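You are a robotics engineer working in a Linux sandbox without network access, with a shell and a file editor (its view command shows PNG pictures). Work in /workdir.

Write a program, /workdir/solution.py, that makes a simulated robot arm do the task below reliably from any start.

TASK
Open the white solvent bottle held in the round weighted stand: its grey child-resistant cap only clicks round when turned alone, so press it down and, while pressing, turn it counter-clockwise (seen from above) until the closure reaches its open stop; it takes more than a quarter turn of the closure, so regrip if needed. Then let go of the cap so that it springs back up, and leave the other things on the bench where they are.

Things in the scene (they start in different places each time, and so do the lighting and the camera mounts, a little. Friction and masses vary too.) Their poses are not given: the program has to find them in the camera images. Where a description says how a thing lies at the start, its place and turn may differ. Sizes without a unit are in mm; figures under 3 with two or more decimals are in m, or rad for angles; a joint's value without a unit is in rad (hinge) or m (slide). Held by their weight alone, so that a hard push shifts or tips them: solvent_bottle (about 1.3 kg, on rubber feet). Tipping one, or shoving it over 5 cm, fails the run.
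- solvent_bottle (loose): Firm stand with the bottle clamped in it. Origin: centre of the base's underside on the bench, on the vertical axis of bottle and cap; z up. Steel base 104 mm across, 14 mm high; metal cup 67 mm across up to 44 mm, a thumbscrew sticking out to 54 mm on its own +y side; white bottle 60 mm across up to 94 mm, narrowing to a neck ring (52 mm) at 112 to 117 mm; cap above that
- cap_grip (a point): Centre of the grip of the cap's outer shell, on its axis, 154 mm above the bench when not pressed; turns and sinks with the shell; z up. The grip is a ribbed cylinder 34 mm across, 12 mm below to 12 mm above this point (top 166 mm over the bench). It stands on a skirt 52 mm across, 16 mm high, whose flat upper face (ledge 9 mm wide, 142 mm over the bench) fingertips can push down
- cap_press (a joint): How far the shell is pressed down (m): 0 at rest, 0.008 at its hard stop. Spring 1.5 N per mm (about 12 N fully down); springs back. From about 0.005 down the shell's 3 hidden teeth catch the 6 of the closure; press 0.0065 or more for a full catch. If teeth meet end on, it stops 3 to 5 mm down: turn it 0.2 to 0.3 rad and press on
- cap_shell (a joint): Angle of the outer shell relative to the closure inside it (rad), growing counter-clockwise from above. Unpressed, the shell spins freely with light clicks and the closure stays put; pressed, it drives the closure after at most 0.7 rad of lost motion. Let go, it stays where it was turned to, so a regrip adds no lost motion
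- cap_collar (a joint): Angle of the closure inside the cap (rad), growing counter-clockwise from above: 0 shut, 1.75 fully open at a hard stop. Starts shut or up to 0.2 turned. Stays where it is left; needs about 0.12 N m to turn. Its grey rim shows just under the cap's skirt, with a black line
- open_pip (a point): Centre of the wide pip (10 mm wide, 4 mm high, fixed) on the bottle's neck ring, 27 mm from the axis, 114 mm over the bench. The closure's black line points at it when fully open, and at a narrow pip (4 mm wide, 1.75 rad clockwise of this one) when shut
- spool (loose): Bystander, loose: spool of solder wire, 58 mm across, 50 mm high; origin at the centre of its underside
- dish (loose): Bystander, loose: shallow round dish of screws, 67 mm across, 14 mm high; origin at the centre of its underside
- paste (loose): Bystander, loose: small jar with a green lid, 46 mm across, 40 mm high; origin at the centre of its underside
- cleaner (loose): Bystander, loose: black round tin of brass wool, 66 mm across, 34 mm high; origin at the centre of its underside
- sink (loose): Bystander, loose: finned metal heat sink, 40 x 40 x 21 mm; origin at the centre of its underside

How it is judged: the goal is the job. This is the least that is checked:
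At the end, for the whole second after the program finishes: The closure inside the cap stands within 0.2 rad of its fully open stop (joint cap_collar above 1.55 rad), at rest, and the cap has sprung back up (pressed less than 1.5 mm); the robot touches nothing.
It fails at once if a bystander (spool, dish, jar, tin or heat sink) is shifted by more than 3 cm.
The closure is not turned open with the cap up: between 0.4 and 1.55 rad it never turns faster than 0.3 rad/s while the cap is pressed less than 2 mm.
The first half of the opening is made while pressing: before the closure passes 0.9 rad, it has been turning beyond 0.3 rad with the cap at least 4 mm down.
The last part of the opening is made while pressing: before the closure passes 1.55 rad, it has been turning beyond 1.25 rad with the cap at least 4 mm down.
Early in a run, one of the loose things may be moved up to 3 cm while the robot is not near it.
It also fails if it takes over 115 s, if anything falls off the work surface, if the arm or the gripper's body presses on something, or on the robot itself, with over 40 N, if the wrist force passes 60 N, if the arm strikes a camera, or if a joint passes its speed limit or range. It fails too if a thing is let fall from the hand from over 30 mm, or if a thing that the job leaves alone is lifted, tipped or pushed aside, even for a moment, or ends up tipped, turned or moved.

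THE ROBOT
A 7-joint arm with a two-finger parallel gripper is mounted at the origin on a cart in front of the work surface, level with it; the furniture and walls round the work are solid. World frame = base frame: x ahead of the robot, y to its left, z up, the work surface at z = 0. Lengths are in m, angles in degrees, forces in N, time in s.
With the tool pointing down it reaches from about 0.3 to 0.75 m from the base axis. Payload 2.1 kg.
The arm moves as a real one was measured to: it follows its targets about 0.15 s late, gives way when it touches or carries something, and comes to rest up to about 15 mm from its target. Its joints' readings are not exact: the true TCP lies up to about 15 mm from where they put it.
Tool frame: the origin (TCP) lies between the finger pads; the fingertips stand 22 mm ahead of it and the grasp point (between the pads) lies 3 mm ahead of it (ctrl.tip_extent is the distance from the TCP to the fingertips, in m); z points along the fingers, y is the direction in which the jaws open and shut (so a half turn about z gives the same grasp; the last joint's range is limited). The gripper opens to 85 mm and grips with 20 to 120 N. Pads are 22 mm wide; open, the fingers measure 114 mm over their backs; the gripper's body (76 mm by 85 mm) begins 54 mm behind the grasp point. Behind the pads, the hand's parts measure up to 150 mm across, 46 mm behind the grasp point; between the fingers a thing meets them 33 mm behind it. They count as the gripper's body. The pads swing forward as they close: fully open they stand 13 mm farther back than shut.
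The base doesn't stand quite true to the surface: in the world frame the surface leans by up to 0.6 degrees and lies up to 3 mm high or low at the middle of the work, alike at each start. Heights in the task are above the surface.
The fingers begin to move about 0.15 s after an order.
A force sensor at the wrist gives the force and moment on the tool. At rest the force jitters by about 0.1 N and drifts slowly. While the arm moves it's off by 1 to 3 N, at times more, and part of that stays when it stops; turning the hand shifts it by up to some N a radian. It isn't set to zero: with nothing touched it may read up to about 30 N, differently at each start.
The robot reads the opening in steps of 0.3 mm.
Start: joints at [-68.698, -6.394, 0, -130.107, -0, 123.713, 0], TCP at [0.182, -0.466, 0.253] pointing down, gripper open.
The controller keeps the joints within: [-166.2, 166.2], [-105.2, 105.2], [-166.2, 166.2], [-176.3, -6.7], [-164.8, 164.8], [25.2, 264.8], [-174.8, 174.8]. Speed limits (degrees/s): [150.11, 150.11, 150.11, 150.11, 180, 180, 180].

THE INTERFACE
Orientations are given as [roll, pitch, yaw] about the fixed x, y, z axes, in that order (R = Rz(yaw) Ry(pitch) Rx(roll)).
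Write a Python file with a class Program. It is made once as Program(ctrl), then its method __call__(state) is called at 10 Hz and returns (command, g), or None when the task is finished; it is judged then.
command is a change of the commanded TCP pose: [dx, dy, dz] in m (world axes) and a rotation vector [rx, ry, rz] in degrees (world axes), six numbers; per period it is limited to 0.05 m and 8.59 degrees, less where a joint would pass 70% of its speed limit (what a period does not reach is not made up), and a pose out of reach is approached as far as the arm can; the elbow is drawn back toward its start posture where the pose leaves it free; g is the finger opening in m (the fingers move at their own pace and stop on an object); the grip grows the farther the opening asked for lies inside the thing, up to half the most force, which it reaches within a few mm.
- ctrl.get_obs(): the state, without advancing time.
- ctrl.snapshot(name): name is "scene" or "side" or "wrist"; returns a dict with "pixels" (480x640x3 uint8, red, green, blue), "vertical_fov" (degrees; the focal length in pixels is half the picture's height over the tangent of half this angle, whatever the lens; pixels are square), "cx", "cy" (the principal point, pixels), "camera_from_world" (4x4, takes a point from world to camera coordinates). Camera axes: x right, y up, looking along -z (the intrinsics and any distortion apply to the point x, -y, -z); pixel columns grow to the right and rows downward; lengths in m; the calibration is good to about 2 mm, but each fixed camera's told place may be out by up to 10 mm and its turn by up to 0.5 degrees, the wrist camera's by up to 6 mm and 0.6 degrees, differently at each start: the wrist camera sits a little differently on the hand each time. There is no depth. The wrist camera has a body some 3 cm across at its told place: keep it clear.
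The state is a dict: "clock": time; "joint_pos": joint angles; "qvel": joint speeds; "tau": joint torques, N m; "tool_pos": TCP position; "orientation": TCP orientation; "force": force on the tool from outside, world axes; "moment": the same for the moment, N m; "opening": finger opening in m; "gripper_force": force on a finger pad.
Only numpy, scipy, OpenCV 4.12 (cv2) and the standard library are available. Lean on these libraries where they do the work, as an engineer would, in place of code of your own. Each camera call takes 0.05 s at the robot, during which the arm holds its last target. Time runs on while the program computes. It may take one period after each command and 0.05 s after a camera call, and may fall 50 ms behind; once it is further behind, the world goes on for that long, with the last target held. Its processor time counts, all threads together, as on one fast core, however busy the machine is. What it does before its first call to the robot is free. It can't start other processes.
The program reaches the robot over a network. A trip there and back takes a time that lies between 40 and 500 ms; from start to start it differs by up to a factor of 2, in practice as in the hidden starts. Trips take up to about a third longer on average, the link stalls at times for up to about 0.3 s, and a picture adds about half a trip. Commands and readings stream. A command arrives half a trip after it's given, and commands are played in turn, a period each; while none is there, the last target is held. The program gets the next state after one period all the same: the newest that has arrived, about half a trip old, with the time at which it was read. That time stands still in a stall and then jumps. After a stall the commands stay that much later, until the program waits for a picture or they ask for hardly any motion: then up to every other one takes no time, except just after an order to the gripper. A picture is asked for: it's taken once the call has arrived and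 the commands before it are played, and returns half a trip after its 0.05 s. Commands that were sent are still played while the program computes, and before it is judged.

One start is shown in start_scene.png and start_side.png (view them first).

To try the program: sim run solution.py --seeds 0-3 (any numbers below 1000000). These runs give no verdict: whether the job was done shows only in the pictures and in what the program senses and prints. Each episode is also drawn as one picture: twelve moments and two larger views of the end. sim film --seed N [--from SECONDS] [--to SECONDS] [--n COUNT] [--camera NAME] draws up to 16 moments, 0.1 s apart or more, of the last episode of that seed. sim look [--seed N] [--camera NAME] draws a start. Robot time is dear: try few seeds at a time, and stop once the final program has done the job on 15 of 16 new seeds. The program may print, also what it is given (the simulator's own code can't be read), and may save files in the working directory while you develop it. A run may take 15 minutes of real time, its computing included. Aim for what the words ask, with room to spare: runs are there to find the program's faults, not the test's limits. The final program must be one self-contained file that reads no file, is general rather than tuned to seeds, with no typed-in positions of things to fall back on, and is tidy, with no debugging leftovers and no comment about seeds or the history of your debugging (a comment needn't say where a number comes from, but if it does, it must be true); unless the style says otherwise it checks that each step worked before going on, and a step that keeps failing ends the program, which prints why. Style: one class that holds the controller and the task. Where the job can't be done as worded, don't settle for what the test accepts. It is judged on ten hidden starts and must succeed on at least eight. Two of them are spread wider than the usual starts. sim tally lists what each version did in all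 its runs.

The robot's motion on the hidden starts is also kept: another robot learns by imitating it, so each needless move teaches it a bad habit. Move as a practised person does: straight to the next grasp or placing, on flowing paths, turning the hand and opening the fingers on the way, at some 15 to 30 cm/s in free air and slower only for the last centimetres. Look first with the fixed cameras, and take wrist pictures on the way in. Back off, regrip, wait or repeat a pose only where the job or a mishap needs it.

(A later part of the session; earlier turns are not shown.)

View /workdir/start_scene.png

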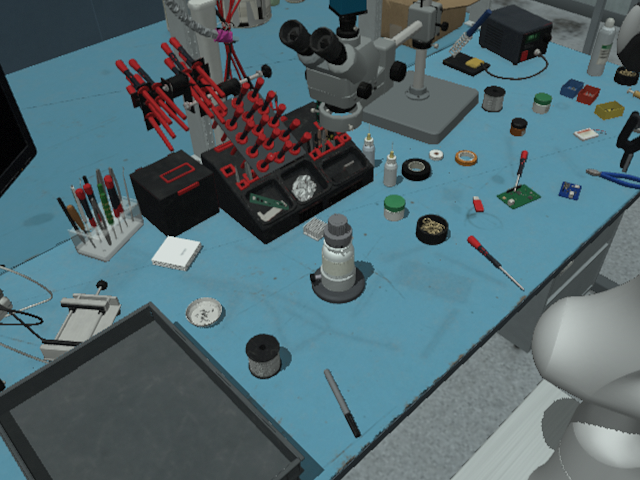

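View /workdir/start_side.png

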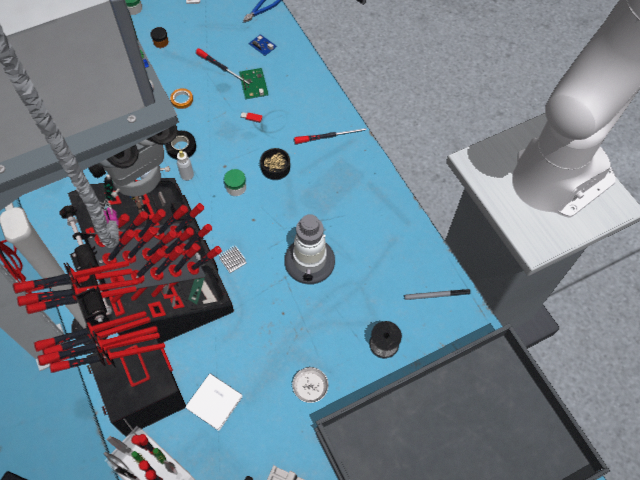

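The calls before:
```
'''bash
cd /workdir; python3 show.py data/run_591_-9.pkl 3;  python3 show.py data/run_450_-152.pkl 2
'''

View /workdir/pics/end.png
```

```text
phase t | cmd xyz | cmd tilt,turn | meas xyz | meas tilt,turn | F | M | open gf
reach  4.33 |   1.4  19.0  55.0 |   2.0   0.6   0.0 | -34.5  -8.0  65.9 |   2.2   0.2   1.4 |   1.0   0.4  -0.5 | -0.02 -0.03  0.00 | 85.1 0
reach  4.94 |   1.2  15.3  50.9 |   1.6   0.3   0.0 |   1.7  20.5  53.8 |   2.7  -0.0   1.1 |  -0.0  -0.2  -0.1 | -0.07 -0.01 -0.00 | 85.1 0
reach  5.03 |   0.7   9.7  43.5 |   1.0  -0.3  -0.0 |   1.7  20.8  53.8 |   2.7  -0.0   1.1 |  -0.4   0.1  -0.5 | -0.06 -0.01 -0.00 | 85.1 0
reach  5.12 |   0.3   4.2  36.2 |   0.4  -0.8  -0.0 |   1.7  20.9  53.8 |   2.7  -0.0   1.1 |  -0.0  -0.1  -0.2 | -0.07 -0.01  0.00 | 85.1 0
reach  5.23 |   0.0   0.5  29.4 |   0.0  -1.1  -0.0 |   1.7  20.8  53.8 |   2.7  -0.0   1.1 |  -0.1   0.0  -0.2 | -0.06 -0.00  0.00 | 85.1 0
reach  5.33 |   0.0  -0.0  23.2 |  -0.0  -1.2  -0.0 |   1.7  20.1  53.5 |   2.6  -0.0   1.0 |  -0.2   0.2  -0.4 | -0.05 -0.00  0.00 | 78.3 0
reach  5.44 |   0.0  -0.0  17.7 |  -0.0  -1.2  -0.0 |   1.5  17.7  52.5 |   2.4   0.1   0.9 |  -0.3   0.6   0.6 | -0.02 -0.03  0.00 | 63.4 0
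reach  5.51 |   0.0  -0.0  12.8 |  -0.0  -1.2  -0.0 |   0.4  14.5  50.3 |   2.1   0.3   0.8 |  -1.0   0.3   0.5 | -0.03 -0.05 -0.01 | 56.3 0
reach  5.64 |   0.0  -0.0   8.7 |  -0.0  -1.2  -0.0 |  -2.2   6.4  40.9 |   1.3   0.6   0.7 |  -0.1   0.5  -0.1 | -0.07 -0.01  0.02 | 55.9 0
reach  5.72 |   0.0  -0.0   5.5 |  -0.0  -1.2  -0.0 |  -2.8   2.2  33.7 |   1.0   0.4   0.7 |   0.3  -0.8   0.3 | -0.07 -0.01 -0.01 | 55.9 0
reach  5.84 |   0.0  -0.0   3.5 |  -0.0  -1.2  -0.0 |  -3.3   0.1  24.9 |   0.7   0.2   0.7 |  -0.3  -0.4   0.0 | -0.05  0.00  0.00 | 55.9 0
reach  5.93 |   1.3  -0.2   3.0 |  -0.3  -1.2  -0.0 |  -3.2   0.6  19.8 |   0.7   0.1   0.8 |  -0.5  -0.9  -0.7 | -0.03 -0.00  0.01 | 55.9 0
reach  6.04 |   2.0  -0.6   3.0 |  -0.4  -1.2  -0.0 |  -3.1   1.3  14.9 |   0.7   0.0   0.9 |  -0.3   0.5   0.1 | -0.02 -0.01  0.00 | 55.9 0
reach  6.14 |   2.4  -0.9   3.0 |  -0.5  -1.2  -0.0 |  -3.0   1.3  11.0 |   0.6  -0.0   1.0 |  -0.3  -0.1  -0.2 | -0.01  0.00  0.01 | 55.9 0
reach  6.24 |   2.6  -0.9   3.0 |  -0.5  -1.2  -0.0 |  -2.9   0.9   7.5 |   0.6  -0.0   0.9 |  -0.2  -0.4  -0.2 | -0.03 -0.01  0.00 | 55.9 0
reach  6.34 |   2.6  -0.8   3.0 |  -0.5  -1.2  -0.0 |  -2.7   0.6   5.0 |   0.5  -0.0   0.9 |  -0.2   0.1  -0.4 | -0.02  0.00 -0.01 | 55.9 0
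reach  6.44 |   3.0  -0.8   1.5 |  -0.6  -1.2  -0.0 |  -2.1   0.6   3.8 |   0.4  -0.1   1.0 |  -0.1   0.0  -0.1 | -0.02 -0.01 -0.00 | 55.9 0
reach  6.51 |   3.3  -1.0   0.7 |  -0.7  -1.2  -0.0 |  -1.9   0.6   3.5 |   0.3  -0.2   1.0 |  -0.4  -0.2   0.0 | -0.02 -0.00 -0.00 | 55.9 0
grip_  6.62 |   3.3  -1.0   0.7 |  -0.7  -1.2  -0.0 |  -1.6   0.5   3.3 |   0.2  -0.2   1.0 |  -0.4  -0.3  -0.1 | -0.01 -0.01 -0.01 | 55.9 0
grip_  6.74 |   3.3  -1.0   0.7 |  -0.7  -1.2  -0.0 |  -1.4   0.0   3.1 |   0.0  -0.2   1.0 |   0.1  -0.1  -0.2 | -0.01 -0.00  0.00 | 55.9 0
grip_  6.84 |   3.3  -1.0   0.7 |  -0.7  -1.2  -0.0 |  -1.3  -0.3   2.9 |  -0.1  -0.2   1.0 |   0.1  -0.0   0.0 |  0.00 -0.00  0.00 | 55.9 0
grip_  6.94 |   3.3  -1.0   0.7 |  -0.7  -1.2  -0.0 |  -1.3  -0.5   2.7 |  -0.2  -0.2   1.0 |  -0.0   0.1   0.1 | -0.00  0.01 -0.00 | 55.9 0
grip_  7.01 |   3.3  -1.0   0.7 |  -0.7  -1.2  -0.0 |  -1.3  -0.6   2.4 |  -0.3  -0.2   1.0 |  -0.0  -0.1   0.1 | -0.00  0.00 -0.00 | 55.9 0
grip_  7.12 |   3.3  -1.0   0.7 |  -0.7  -1.2  -0.0 |  -1.2  -0.9   1.9 |  -0.4  -0.2   1.0 |   0.1  -0.1  -0.1 |  0.00 -0.01  0.00 | 51.2 0
grip_  7.23 |   3.3  -1.0   0.7 |  -0.7  -1.2  -0.0 |  -1.1  -1.2   1.6 |  -0.5  -0.2   1.0 |   1.2   0.6  -0.6 |  0.27 -0.57  0.02 | 35.3 2
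press  7.34 |   3.3  -1.0   0.4 |  -0.7  -1.2  -0.0 |  -0.2  -0.9   1.7 |  -0.6  -0.4   1.1 |  -1.3   0.5   1.0 |  0.13  0.30 -0.01 | 31.9 60
press  7.44 |   3.3  -1.0  -2.2 |  -0.7  -1.2  -0.0 |  -0.3  -0.9   1.6 |  -0.7  -0.4   1.1 |  -0.3   0.4   1.4 |  0.11  0.13 -0.01 | 31.9 60
press  7.51 |   3.3  -1.0  -7.5 |  -0.7  -1.2  -0.0 |  -0.3  -0.9   1.5 |  -0.7  -0.4   1.1 |   0.1   0.9   1.2 |  0.25  0.03 -0.01 | 31.9 60
press  7.64 |   3.3  -1.0 -14.0 |  -0.7  -1.2  -0.0 |  -0.3  -0.8   1.4 |  -0.8  -0.4   1.2 |  -0.0   1.0   1.7 |  0.31  0.06  0.00 | 31.9 60
press  7.74 |   3.3  -1.0 -19.2 |  -0.7  -1.2  -0.0 |  -0.3  -0.8   1.3 |  -0.9  -0.4   1.2 |  -0.2   1.1   1.5 |  0.40  0.07 -0.01 | 31.9 60
press  7.84 |   3.3  -1.0 -21.8 |  -0.7  -1.2  -0.0 |  -0.2  -0.8   1.2 |  -1.0  -0.4   1.2 |  -0.5   1.2   1.7 |  0.44  0.08 -0.01 | 31.9 60
press  7.92 |   3.3  -1.0 -22.1 |  -0.7  -1.2  -0.0 |  -0.2  -0.8   1.1 |  -1.0  -0.4   1.2 |  -0.3   1.4   1.9 |  0.50  0.09 -0.01 | 31.9 60
press  8.03 |   3.3  -1.0 -21.8 |  -0.7  -1.2  -0.0 |  -0.2  -0.8   0.2 |  -1.1  -0.4   1.3 |  -0.7   1.4   3.9 |  0.49  0.22 -0.01 | 31.9 60
turn_  8.13 |   3.3  -1.0 -22.0 |  -0.7  -1.2   1.4 |  -0.1  -0.8  -3.0 |  -1.1  -0.3   1.3 |  -2.1   1.7   8.2 |  0.52  0.62 -0.02 | 31.9 60
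turn_  8.44 |   3.3  -1.0 -20.4 |  -0.7  -1.2  14.3 |   0.1  -0.8  -6.0 |  -1.3  -0.2   1.4 |  -5.5   1.8  18.3 |  0.51  1.61 -0.06 | 31.9 62
turn_  8.74 |   3.3  -1.0 -20.0 |  -0.7  -1.2  31.5 |   0.1  -0.6  -5.9 |  -1.4  -0.2   2.3 |  -4.7   1.2  16.4 |  0.32  1.54 -0.06 | 31.9 61
turn_  9.01 |   3.3  -1.0 -19.9 |  -0.7  -1.2  48.7 |   0.1  -0.6  -5.9 |  -1.4  -0.3  12.6 |  -5.7   1.4  16.4 |  0.33  1.39 -0.18 | 31.9 61
turn_  9.32 |   3.3  -1.0 -20.7 |  -0.7  -1.2  65.9 |   0.2  -0.6  -5.8 |  -1.3  -0.3  29.6 |  -4.7   1.2  14.4 |  0.45  1.31 -0.19 | 31.9 61
turn_  9.62 |   3.3  -1.0 -22.1 |  -0.7  -1.2  79.8 |   0.2  -0.6  -5.8 |  -1.1  -0.3  46.6 |  -4.5   0.9  13.1 |  0.38  1.25 -0.20 | 31.9 61
turn_  9.93 |   3.3  -1.0 -22.8 |  -0.7  -1.2  87.9 |   0.2  -0.6  -5.9 |  -0.8  -0.4  64.4 |  -4.5   0.5  14.0 |  0.30  1.30 -0.18 | 31.9 61
turn_ 10.24 |   3.3  -1.0 -22.9 |  -0.7  -1.2  91.2 |   0.1  -0.6  -6.0 |  -0.7  -0.4  77.5 |  -5.1   0.2  15.6 |  0.25  1.41 -0.19 | 31.9 61
turn_ 10.53 |   3.3  -1.0 -23.1 |  -0.7  -1.2  93.9 |   0.1  -0.6  -6.0 |  -0.7  -0.4  85.7 |  -4.9   1.5  15.6 |  0.32  1.47 -0.19 | 31.9 61
turn_ 10.82 |   3.3  -1.0 -23.1 |  -0.7  -1.2  96.6 |   0.1  -0.6  -6.0 |  -0.7  -0.4  89.4 |  -4.9   1.1  16.2 |  0.37  1.51 -0.19 | 31.9 61
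turn_ 11.12 |   3.3  -1.0 -23.0 |  -0.7  -1.2  97.9 |   0.1  -0.6  -6.0 |  -0.7  -0.4  92.3 |  -5.5   1.7  16.5 |  0.39  1.52 -0.19 | 31.9 61
turn_ 11.42 |   3.3  -1.0 -21.8 |  -0.7  -1.2 100.6 |   0.1  -0.5  -6.1 |  -0.8  -0.4  95.1 |  -5.6   1.7  18.9 |  0.41  1.75 -0.20 | 31.9 62
turn_ 11.74 |   3.3  -1.0 -20.5 |  -0.7  -1.2 102.5 |   0.1  -0.4  -6.1 |  -0.9  -0.4  97.0 |  -6.2   2.2  19.3 |  0.56  1.88 -0.21 | 31.9 62
turn_ 12.04 |   3.3  -1.0 -19.8 |  -0.7  -1.2 104.5 |   0.1  -0.4  -6.0 |  -1.0  -0.4  99.4 |  -5.9   2.0  17.7 |  0.61  1.82 -0.19 | 31.9 62
turn_ 12.32 |   3.3  -1.0 -19.5 |  -0.7  -1.2 107.0 |   0.1  -0.4  -6.0 |  -1.0  -0.4 101.2 |  -5.6   2.0  16.9 |  0.59  1.74 -0.19 | 31.9 62
turn_ 12.64 |   3.3  -1.0 -19.4 |  -0.7  -1.2 109.2 |   0.1  -0.4  -5.9 |  -0.9  -0.4 103.5 |  -5.7   1.8  16.6 |  0.57  1.65 -0.19 | 31.9 61
turn_ 12.94 |   3.3  -1.0 -19.2 |  -0.7  -1.2 111.8 |   0.1  -0.5  -5.9 |  -0.9  -0.4 105.8 |  -5.4   2.0  16.2 |  0.58  1.62 -0.29 | 31.9 61
let_g 13.14 |   3.3  -1.0 -18.9 |  -0.7  -1.2 110.7 |   0.0  -0.5  -5.9 |  -0.9  -0.4 107.1 |  -5.2   2.0  16.1 |  0.54  1.60 -0.36 | 31.9 61
let_g 13.24 |   3.3  -1.0 -15.9 |  -0.7  -1.2 104.1 |   0.0  -0.5  -5.9 |  -0.9  -0.4 107.8 |  -5.3   2.1  15.9 |  0.54  1.58 -0.41 | 31.9 61
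let_g 13.32 |   3.3  -1.0 -10.3 |  -0.7  -1.2 102.4 |   0.0  -0.5  -5.9 |  -0.8  -0.4 108.4 |  -5.1   2.2  15.8 |  0.54  1.56 -0.45 | 31.9 61
let_g 13.44 |   3.3  -1.0  -4.7 |  -0.7  -1.2 102.4 |   0.0  -0.5  -5.9 |  -0.8  -0.4 109.3 |  -5.1   2.0  15.6 |  0.54  1.53 -0.51 | 31.9 61
let_g 13.54 |   3.3  -1.0  -1.7 |  -0.7  -1.2 102.4 |   0.0  -0.5  -5.9 |  -0.8  -0.4 109.9 |  -5.4   2.2  15.8 |  0.54  1.53 -0.56 | 31.9 61
let_g 13.63 |   3.3  -1.0  -1.3 |  -0.7  -1.2 102.4 |   0.0  -0.5  -5.9 |  -0.8  -0.4 110.0 |  -4.8   2.0  15.5 |  0.52  1.50 -0.48 | 31.9 61
let_g 13.72 |   3.3  -1.0  -1.3 |  -0.7  -1.2 102.4 |   0.0  -0.6  -5.8 |  -0.6  -0.4 109.1 |  -4.8   2.4  13.1 |  0.65  1.37 -0.27 | 31.9 61
let_g 13.81 |   3.3  -1.0  -0.8 |  -0.7  -1.2 102.4 |   0.0  -0.6  -5.6 |  -0.5  -0.4 106.9 |  -3.8   1.8  10.3 |  0.50  1.18 -0.14 | 31.9 61
let_g 13.93 |   3.3  -1.0   3.6 |  -0.7  -1.2 102.4 |   0.3  -0.5  -4.6 |  -0.6  -0.5 104.8 |  -5.5   2.0   7.8 |  0.44  1.71 -0.11 | 31.9 60
let_g 14.03 |   3.3  -1.0  13.4 |  -0.7  -1.2 102.4 |   1.0  -0.5  -2.0 |  -0.6  -0.7 104.2 |  -6.9   1.5   6.8 |  0.53  2.22 -0.09 | 31.9 60
let_g 14.13 |   3.3  -1.0  27.1 |  -0.7  -1.2 102.4 |   1.3  -0.5  -0.6 |  -0.5  -0.8 104.0 |  -6.6   2.0   5.0 |  0.57  2.18 -0.09 | 31.9 60
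let_g 14.22 |   3.3  -1.0  40.8 |  -0.7  -1.2 102.4 |   1.1  -0.5  -0.7 |  -0.5  -0.8 103.9 |  -6.9   1.8   4.4 |  0.53  2.20 -0.08 | 32.5 38
let_g 14.32 |   3.3  -1.0  50.6 |  -0.7  -1.2 102.4 |   1.3  -1.8  -0.6 |  -0.5  -0.8 103.8 |  -0.3   0.8  -0.0 |  0.02  0.26 -0.04 | 46.4 0
let_g 14.43 |   3.3  -1.0  55.0 |  -0.7  -1.2 102.4 |   1.4  -3.0  -0.5 |  -0.6  -0.8 103.7 |  -0.5   0.4  -0.6 |  0.03  0.27 -0.04 | 62.4 0
let_g 14.49 |   3.3  -1.0  55.6 |  -0.7  -1.2 102.4 |   2.0  -2.9   0.1 |  -0.6  -0.9 103.7 |  -0.5   0.4  -0.9 |  0.05  0.30 -0.04 | 70.9 0
 14.60 |   3.3  -1.0  55.6 |  -0.7  -1.2 102.4 |   6.1  -2.4   5.8 |  -0.6  -1.6 103.7 |  -1.0   1.0  -0.8 |  0.06  0.30 -0.04 | 84.4 0
phase t | cmd xyz | cmd tilt,turn | meas xyz | meas tilt,turn | F | M | open gf
reach  3.11 |   0.6   4.0  54.5 |   1.8   0.1   0.0 | -18.2  -6.0  61.2 |   1.4   0.6   1.6 |  -0.9   1.7  -0.6 |  0.05 -0.07 -0.00 | 85.1 0
reach  3.53 |   0.5   2.9  50.4 |   1.2  -0.2   0.0 |  -3.5   5.8  54.5 |   2.4   0.5   1.0 |  -0.1  -0.1   0.2 | -0.08 -0.01 -0.01 | 85.1 0
reach  3.63 |   0.2   1.2  43.1 |   0.3  -0.7  -0.0 |  -3.4   5.6  54.7 |   2.4   0.5   1.0 |   0.1  -0.1  -0.0 | -0.07 -0.02  0.01 | 85.1 0
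reach  3.73 |   0.0   0.2  35.8 |  -0.3  -1.1  -0.0 |  -3.4   5.8  54.7 |   2.4   0.5   1.0 |  -0.1   0.3   0.2 | -0.05 -0.02 -0.01 | 85.1 0
reach  3.84 |   0.0   0.0  29.1 |  -0.4  -1.1  -0.0 |  -3.3   5.7  54.8 |   2.3   0.5   1.0 |  -0.3   0.2   0.2 | -0.04  0.00 -0.01 | 74.9 0
reach  3.92 |   0.0   0.0  23.0 |  -0.4  -1.1  -0.0 |  -2.8   4.9  54.4 |   2.0   0.5   1.0 |   0.3   0.5   1.0 | -0.04 -0.01  0.00 | 64.7 0
reach  4.04 |   0.0   0.0  17.5 |  -0.4  -1.1  -0.0 |  -1.9   2.9  48.8 |   1.3   0.1   1.0 |   0.6  -0.5   1.0 | -0.04 -0.02  0.01 | 55.9 0
reach  4.14 |   0.0   0.0  12.7 |  -0.4  -1.1  -0.0 |  -2.5   1.9  40.1 |   0.8  -0.1   0.9 |   0.5  -0.1  -0.5 | -0.03  0.01  0.00 | 55.9 0
reach  4.23 |   0.0   0.0   8.7 |  -0.4  -1.1  -0.0 |  -3.1   1.8  32.2 |   0.6  -0.2   0.9 |   0.6   0.3  -0.4 | -0.02  0.02  0.00 | 55.9 0
reach  4.34 |   1.2  -0.7   5.5 |  -0.6  -1.0  -0.0 |  -3.1   1.7  25.2 |   0.5  -0.3   0.9 |  -0.1  -0.5  -0.3 | -0.01  0.02 -0.00 | 55.9 0
reach  4.42 |   1.9  -1.0   3.5 |  -0.7  -1.0  -0.0 |  -2.8   1.5  21.0 |   0.4  -0.3   0.9 |   0.1   0.3   0.4 | -0.01 -0.01  0.00 | 55.9 0
reach  4.54 |   2.1  -1.1   3.0 |  -0.7  -0.9  -0.0 |  -2.6   1.2  15.8 |   0.4  -0.3   0.9 |  -0.3   0.4   0.1 | -0.01 -0.01 -0.00 | 55.9 0
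reach  4.62 |   2.3  -1.1   3.0 |  -0.7  -0.9  -0.0 |  -2.5   1.2  12.2 |   0.4  -0.3   0.9 |  -0.4   0.4   0.4 | -0.00  0.01  0.00 | 55.9 0
reach  4.73 |   2.7  -1.3   3.0 |  -0.8  -0.8  -0.0 |  -2.1   0.8   8.4 |   0.3  -0.3   0.9 |   0.1   0.2  -0.0 | -0.01  0.01 -0.01 | 55.9 0
reach  4.83 |   2.9  -1.4   3.0 |  -0.8  -0.8  -0.0 |  -1.4   0.5   5.8 |   0.2  -0.3   0.9 |  -0.1   0.5   0.1 | -0.01 -0.00  0.00 | 55.9 0
grip_  4.94 |   2.9  -1.4   3.0 |  -0.8  -0.8  -0.0 |  -1.0   0.4   3.8 |   0.1  -0.2   0.9 |  -0.2   0.1  -0.2 |  0.00 -0.01  0.00 | 55.9 0
grip_  5.03 |   2.9  -1.4   3.0 |  -0.8  -0.8  -0.0 |  -0.9   0.4   3.5 |   0.0  -0.2   0.9 |   0.0   0.0  -0.1 | -0.01 -0.01 -0.01 | 55.9 0
grip_  5.11 |   2.9  -1.4   3.0 |  -0.8  -0.8  -0.0 |  -0.8   0.3   3.6 |  -0.1  -0.2   0.9 |  -0.0  -0.2   0.1 | -0.01  0.00 -0.00 | 55.9 0
grip_  5.23 |   2.9  -1.4   3.0 |  -0.8  -0.8  -0.0 |  -0.8   0.2   3.7 |  -0.1  -0.2   0.9 |   0.0   0.0   0.0 |  0.01 -0.01  0.00 | 55.9 0
grip_  5.34 |   2.9  -1.4   3.0 |  -0.8  -0.8  -0.0 |  -0.8   0.2   3.7 |  -0.1  -0.2   0.9 |  -0.0   0.2  -0.1 | -0.00  0.01 -0.00 | 47.8 0
press  5.44 |   2.9  -1.4   2.7 |  -0.8  -0.8  -0.0 |  -0.2   0.2   4.0 |  -0.2  -0.3   0.9 |  -0.1  -0.3   2.4 | -0.14  0.33  0.00 | 32.9 25
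press  5.53 |   2.9  -1.4   0.1 |  -0.8  -0.8  -0.0 |   0.5   0.6   4.2 |  -0.3  -0.4   1.0 |   0.3   0.8   0.7 |  0.13  0.09 -0.01 | 31.9 59
press  5.62 |   2.9  -1.4  -5.1 |  -0.8  -0.8  -0.0 |   0.5   0.6   4.2 |  -0.3  -0.4   1.0 |   0.0   0.7   0.6 |  0.13  0.16 -0.01 | 31.9 59
press  5.72 |   2.9  -1.4 -11.6 |  -0.8  -0.8  -0.0 |   0.5   0.5   4.3 |  -0.2  -0.4   1.0 |   0.0   0.6   0.8 |  0.17  0.20  0.01 | 31.9 59
press  5.83 |   2.9  -1.4 -16.9 |  -0.8  -0.8  -0.0 |   0.5   0.5   4.2 |  -0.2  -0.4   1.0 |  -0.0   0.8   1.1 |  0.18  0.21  0.00 | 31.9 59
press  5.92 |   2.9  -1.4 -19.5 |  -0.8  -0.8  -0.0 |   0.4   0.6   3.8 |  -0.2  -0.4   1.0 |   0.5   0.8   1.7 |  0.10 -0.10  0.00 | 31.9 59
press  6.03 |   2.9  -1.4 -19.8 |  -0.8  -0.8  -0.0 |   0.5   0.6   1.9 |  -0.2  -0.3   1.0 |  -0.5   1.2   4.8 |  0.24  0.19  0.00 | 31.9 60
turn_  6.23 |   2.9  -1.4 -18.4 |  -0.8  -0.8   4.3 |   0.9   0.4  -3.8 |  -0.3  -0.2   0.9 |  -6.2   3.2  23.6 |  0.82  1.91 -0.02 | 31.9 62
turn_  6.42 |   2.9  -1.4 -17.9 |  -0.8  -0.8  14.3 |   0.9   0.5  -3.6 |  -0.4  -0.2   0.9 |  -4.9   3.2  17.9 |  0.77  1.52 -0.01 | 31.9 61
turn_  6.63 |   2.9  -1.4 -17.7 |  -0.8  -0.8  25.8 |   1.0   0.7  -3.6 |  -0.6  -0.1   2.1 |  -4.4   3.2  17.1 |  0.59  1.46 -0.03 | 31.9 61
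turn_  6.83 |   2.9  -1.4 -17.8 |  -0.8  -0.8  37.2 |   1.0   0.6  -3.6 |  -0.7  -0.1   9.4 |  -5.1   3.2  15.7 |  0.75  1.37 -0.04 | 31.9 61
turn_  7.03 |   2.9  -1.4 -17.9 |  -0.8  -0.8  48.7 |   0.9   0.5  -3.5 |  -0.6  -0.1  20.2 |  -4.4   2.7  15.5 |  0.80  1.32 -0.03 | 31.9 61
turn_  7.24 |   2.9  -1.4 -18.4 |  -0.8  -0.8  60.2 |   0.9   0.5  -3.5 |  -0.6  -0.1  31.9 |  -4.0   3.3  15.2 |  0.80  1.28 -0.16 | 31.9 61
turn_  7.42 |   2.9  -1.4 -18.4 |  -0.8  -0.8  71.6 |   0.8   0.4  -3.5 |  -0.6  -0.1  42.3 |  -4.6   3.8  15.5 |  0.85  1.28 -0.17 | 31.9 61
turn_  7.61 |   2.9  -1.4 -18.3 |  -0.8  -0.8  83.1 |   0.8   0.3  -3.6 |  -0.5  -0.2  52.8 |  -5.3   3.4  16.6 |  0.86  1.30 -0.17 | 31.9 61
turn_  7.84 |   2.9  -1.4 -18.2 |  -0.8  -0.8  92.9 |   0.8   0.2  -3.6 |  -0.5  -0.2  66.2 |  -5.4   2.2  16.5 |  0.85  1.28 -0.16 | 31.9 61
turn_  8.04 |   2.9  -1.4 -18.3 |  -0.8  -0.8 100.0 |   0.7   0.2  -3.6 |  -0.5  -0.2  77.6 |  -4.7   3.1  15.8 |  0.84  1.22 -0.17 | 31.9 61
turn_  8.24 |   2.9  -1.4 -18.4 |  -0.8  -0.8 104.6 |   0.7   0.1  -3.5 |  -0.5  -0.2  88.0 |  -4.7   3.0  15.6 |  0.79  1.18 -0.17 | 31.9 61
turn_  8.43 |   2.9  -1.4 -18.6 |  -0.8  -0.8 107.2 |   0.7   0.0  -3.5 |  -0.5  -0.2  95.8 |  -4.0   2.2  15.4 |  0.71  1.08 -0.16 | 31.9 61
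turn_  8.64 |   2.9  -1.4 -19.1 |  -0.8  -0.8 109.4 |   0.7  -0.0  -3.5 |  -0.4  -0.2 101.6 |  -4.3   2.7  14.9 |  0.64  1.08 -0.16 | 31.9 61
turn_  8.82 |   2.9  -1.4 -19.5 |  -0.8  -0.8 111.7 |   0.7  -0.0  -3.5 |  -0.4  -0.2 104.7 |  -4.5   2.3  14.9 |  0.60  1.07 -0.15 | 31.9 61
turn_  9.04 |   2.9  -1.4 -19.8 |  -0.8  -0.8 113.9 |   0.7  -0.0  -3.5 |  -0.4  -0.2 107.3 |  -3.9   2.7  14.9 |  0.62  1.03 -0.16 | 31.9 61
turn_  9.24 |   2.9  -1.4 -19.9 |  -0.8  -0.8 114.7 |   0.7  -0.1  -3.6 |  -0.4  -0.2 109.6 |  -4.5   2.2  16.0 |  0.59  1.13 -0.17 | 31.9 61
turn_  9.43 |   2.9  -1.4 -19.9 |  -0.8  -0.8 116.7 |   0.7  -0.1  -3.6 |  -0.4  -0.2 111.6 |  -4.4   2.1  15.9 |  0.61  1.08 -0.16 | 31.9 61
turn_  9.63 |   2.9  -1.4 -19.9 |  -0.8  -0.8 118.0 |   0.7  -0.1  -3.6 |  -0.4  -0.2 112.9 |  -4.4   2.2  16.1 |  0.57  1.10 -0.16 | 31.9 61
turn_  9.84 |   2.9  -1.4 -19.8 |  -0.8  -0.8 119.8 |   0.7  -0.1  -3.6 |  -0.4  -0.2 114.7 |  -4.2   1.9  16.0 |  0.56  1.10 -0.16 | 31.9 61
turn_ 10.03 |   2.9  -1.4 -19.9 |  -0.8  -0.8 121.2 |   0.7  -0.1  -3.6 |  -0.4  -0.2 116.1 |  -4.2   2.4  15.7 |  0.56  1.06 -0.16 | 31.9 61
turn_ 10.23 |   2.9  -1.4 -20.0 |  -0.8  -0.8 122.8 |   0.7  -0.1  -3.6 |  -0.4  -0.2 117.7 |  -4.0   1.5  15.7 |  0.55  1.04 -0.16 | 31.9 61
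turn_ 10.44 |   2.9  -1.4 -20.2 |  -0.8  -0.8 124.5 |   0.7  -0.1  -3.6 |  -0.4  -0.3 119.4 |  -4.5   1.8  15.2 |  0.52  1.03 -0.15 | 31.9 61
turn_ 10.64 |   2.9  -1.4 -20.3 |  -0.8  -0.8 126.0 |   0.7  -0.1  -3.6 |  -0.4  -0.3 120.9 |  -4.2   1.8  15.4 |  0.53  1.01 -0.16 | 31.9 61
turn_ 10.84 |   2.9  -1.4 -20.4 |  -0.8  -0.8 127.7 |   0.7  -0.1  -3.6 |  -0.4  -0.3 122.6 |  -4.0   2.0  15.8 |  0.51  1.03 -0.16 | 31.9 61
turn_ 11.04 |   2.9  -1.4 -20.4 |  -0.8  -0.8 129.2 |   0.7  -0.1  -3.6 |  -0.4  -0.3 124.1 |  -4.0   1.8  15.8 |  0.53  0.99 -0.17 | 31.9 61
turn_ 11.22 |   2.9  -1.4 -20.4 |  -0.8  -0.8 130.6 |   0.8  -0.2  -3.6 |  -0.4  -0.3 125.5 |  -4.0   1.8  16.2 |  0.52  1.01 -0.16 | 31.9 61
turn_ 11.42 |   2.9  -1.4 -20.4 |  -0.8  -0.8 132.1 |   0.8  -0.2  -3.6 |  -0.4  -0.3 127.0 |  -3.9   1.7  16.1 |  0.50  1.04 -0.20 | 31.9 61
let_g 11.63 |   2.9  -1.4 -20.0 |  -0.8  -0.8 131.0 |   0.8  -0.2  -3.6 |  -0.4  -0.3 128.3 |  -3.9   1.7  16.0 |  0.51  0.99 -0.28 | 31.9 61
let_g 11.72 |   2.9  -1.4 -16.4 |  -0.8  -0.8 124.3 |   0.8  -0.2  -3.6 |  -0.4  -0.3 129.0 |  -3.9   2.0  16.0 |  0.52  0.99 -0.33 | 31.9 61
let_g 11.83 |   2.9  -1.4  -9.7 |  -0.8  -0.8 122.6 |   0.8  -0.2  -3.6 |  -0.4  -0.3 129.7 |  -4.0   1.8  15.9 |  0.52  1.00 -0.36 | 31.9 61
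let_g 11.93 |   2.9  -1.4  -3.1 |  -0.8  -0.8 122.6 |   0.8  -0.2  -3.6 |  -0.4  -0.3 130.2 |  -3.5   2.1  15.9 |  0.53  0.97 -0.41 | 31.9 61
let_g 12.02 |   2.9  -1.4   0.5 |  -0.8  -0.8 122.6 |   0.8  -0.2  -3.6 |  -0.4  -0.3 130.3 |  -3.7   2.2  16.1 |  0.60  0.98 -0.36 | 31.9 61
let_g 12.14 |   2.9  -1.4   1.0 |  -0.8  -0.8 122.6 |   0.7  -0.3  -3.6 |  -0.4  -0.3 128.5 |  -3.4   2.6  16.3 |  0.73  0.99 -0.12 | 31.9 61
let_g 12.24 |   2.9  -1.4   1.0 |  -0.8  -0.8 122.6 |   0.8  -0.3  -3.3 |  -0.4  -0.3 126.0 |  -3.7   2.3  11.2 |  0.69  0.97 -0.07 | 31.9 60
let_g 12.33 |   2.9  -1.4   1.5 |  -0.8  -0.8 122.6 |   1.2  -0.4  -2.3 |  -0.4  -0.4 124.7 |  -6.1   3.1   9.9 |  1.00  1.73 -0.05 | 31.9 60
let_g 12.43 |   2.9  -1.4   5.7 |  -0.8  -0.8 122.6 |   1.2  -0.4  -0.1 |  -0.5  -0.5 124.2 |  -6.2   3.4   6.9 |  1.05  1.75 -0.03 | 31.9 60
let_g 12.54 |   2.9  -1.4  15.0 |  -0.8  -0.8 122.6 |   1.1  -0.4   1.2 |  -0.5  -0.6 124.1 |  -5.5   3.3   5.3 |  0.94  1.57 -0.06 | 31.9 60
let_g 12.63 |   2.9  -1.4  28.0 |  -0.8  -0.8 122.6 |   1.1  -0.4   1.2 |  -0.5  -0.6 124.0 |  -0.6   0.5   0.2 |  0.05  0.17 -0.02 | 35.3 0
let_g 12.73 |   2.9  -1.4  41.0 |  -0.8  -0.8 122.6 |   0.8  -1.4   1.2 |  -0.5  -0.6 123.9 |  -0.7  -0.0   0.1 | -0.03  0.14 -0.02 | 50.2 0
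let_g 12.84 |   2.9  -1.4  50.3 |  -0.8  -0.8 122.6 |   0.8  -2.3   1.4 |  -0.5  -0.6 123.8 |  -1.3  -0.0  -0.2 | -0.03  0.16 -0.03 | 65.8 0
let_g 12.93 |   2.9  -1.4  54.5 |  -0.8  -0.8 122.6 |   3.1  -3.1   4.0 |  -0.6  -0.9 123.7 |  -0.4   0.7  -1.1 | -0.01  0.14 -0.04 | 78.3 0
let_g 13.04 |   2.9  -1.4  55.0 |  -0.8  -0.8 122.6 |   7.4  -4.6  12.7 |  -0.8  -1.5 123.7 |  -0.3  -0.5  -0.6 | -0.03  0.12 -0.03 | 85.1 0
 13.14 |   2.9  -1.4  55.0 |  -0.8  -0.8 122.6 |   9.2  -5.4  26.1 |  -1.0  -1.7 123.7 |  -0.2  -0.0  -0.4 | -0.03  0.12 -0.03 | 85.1 0
```

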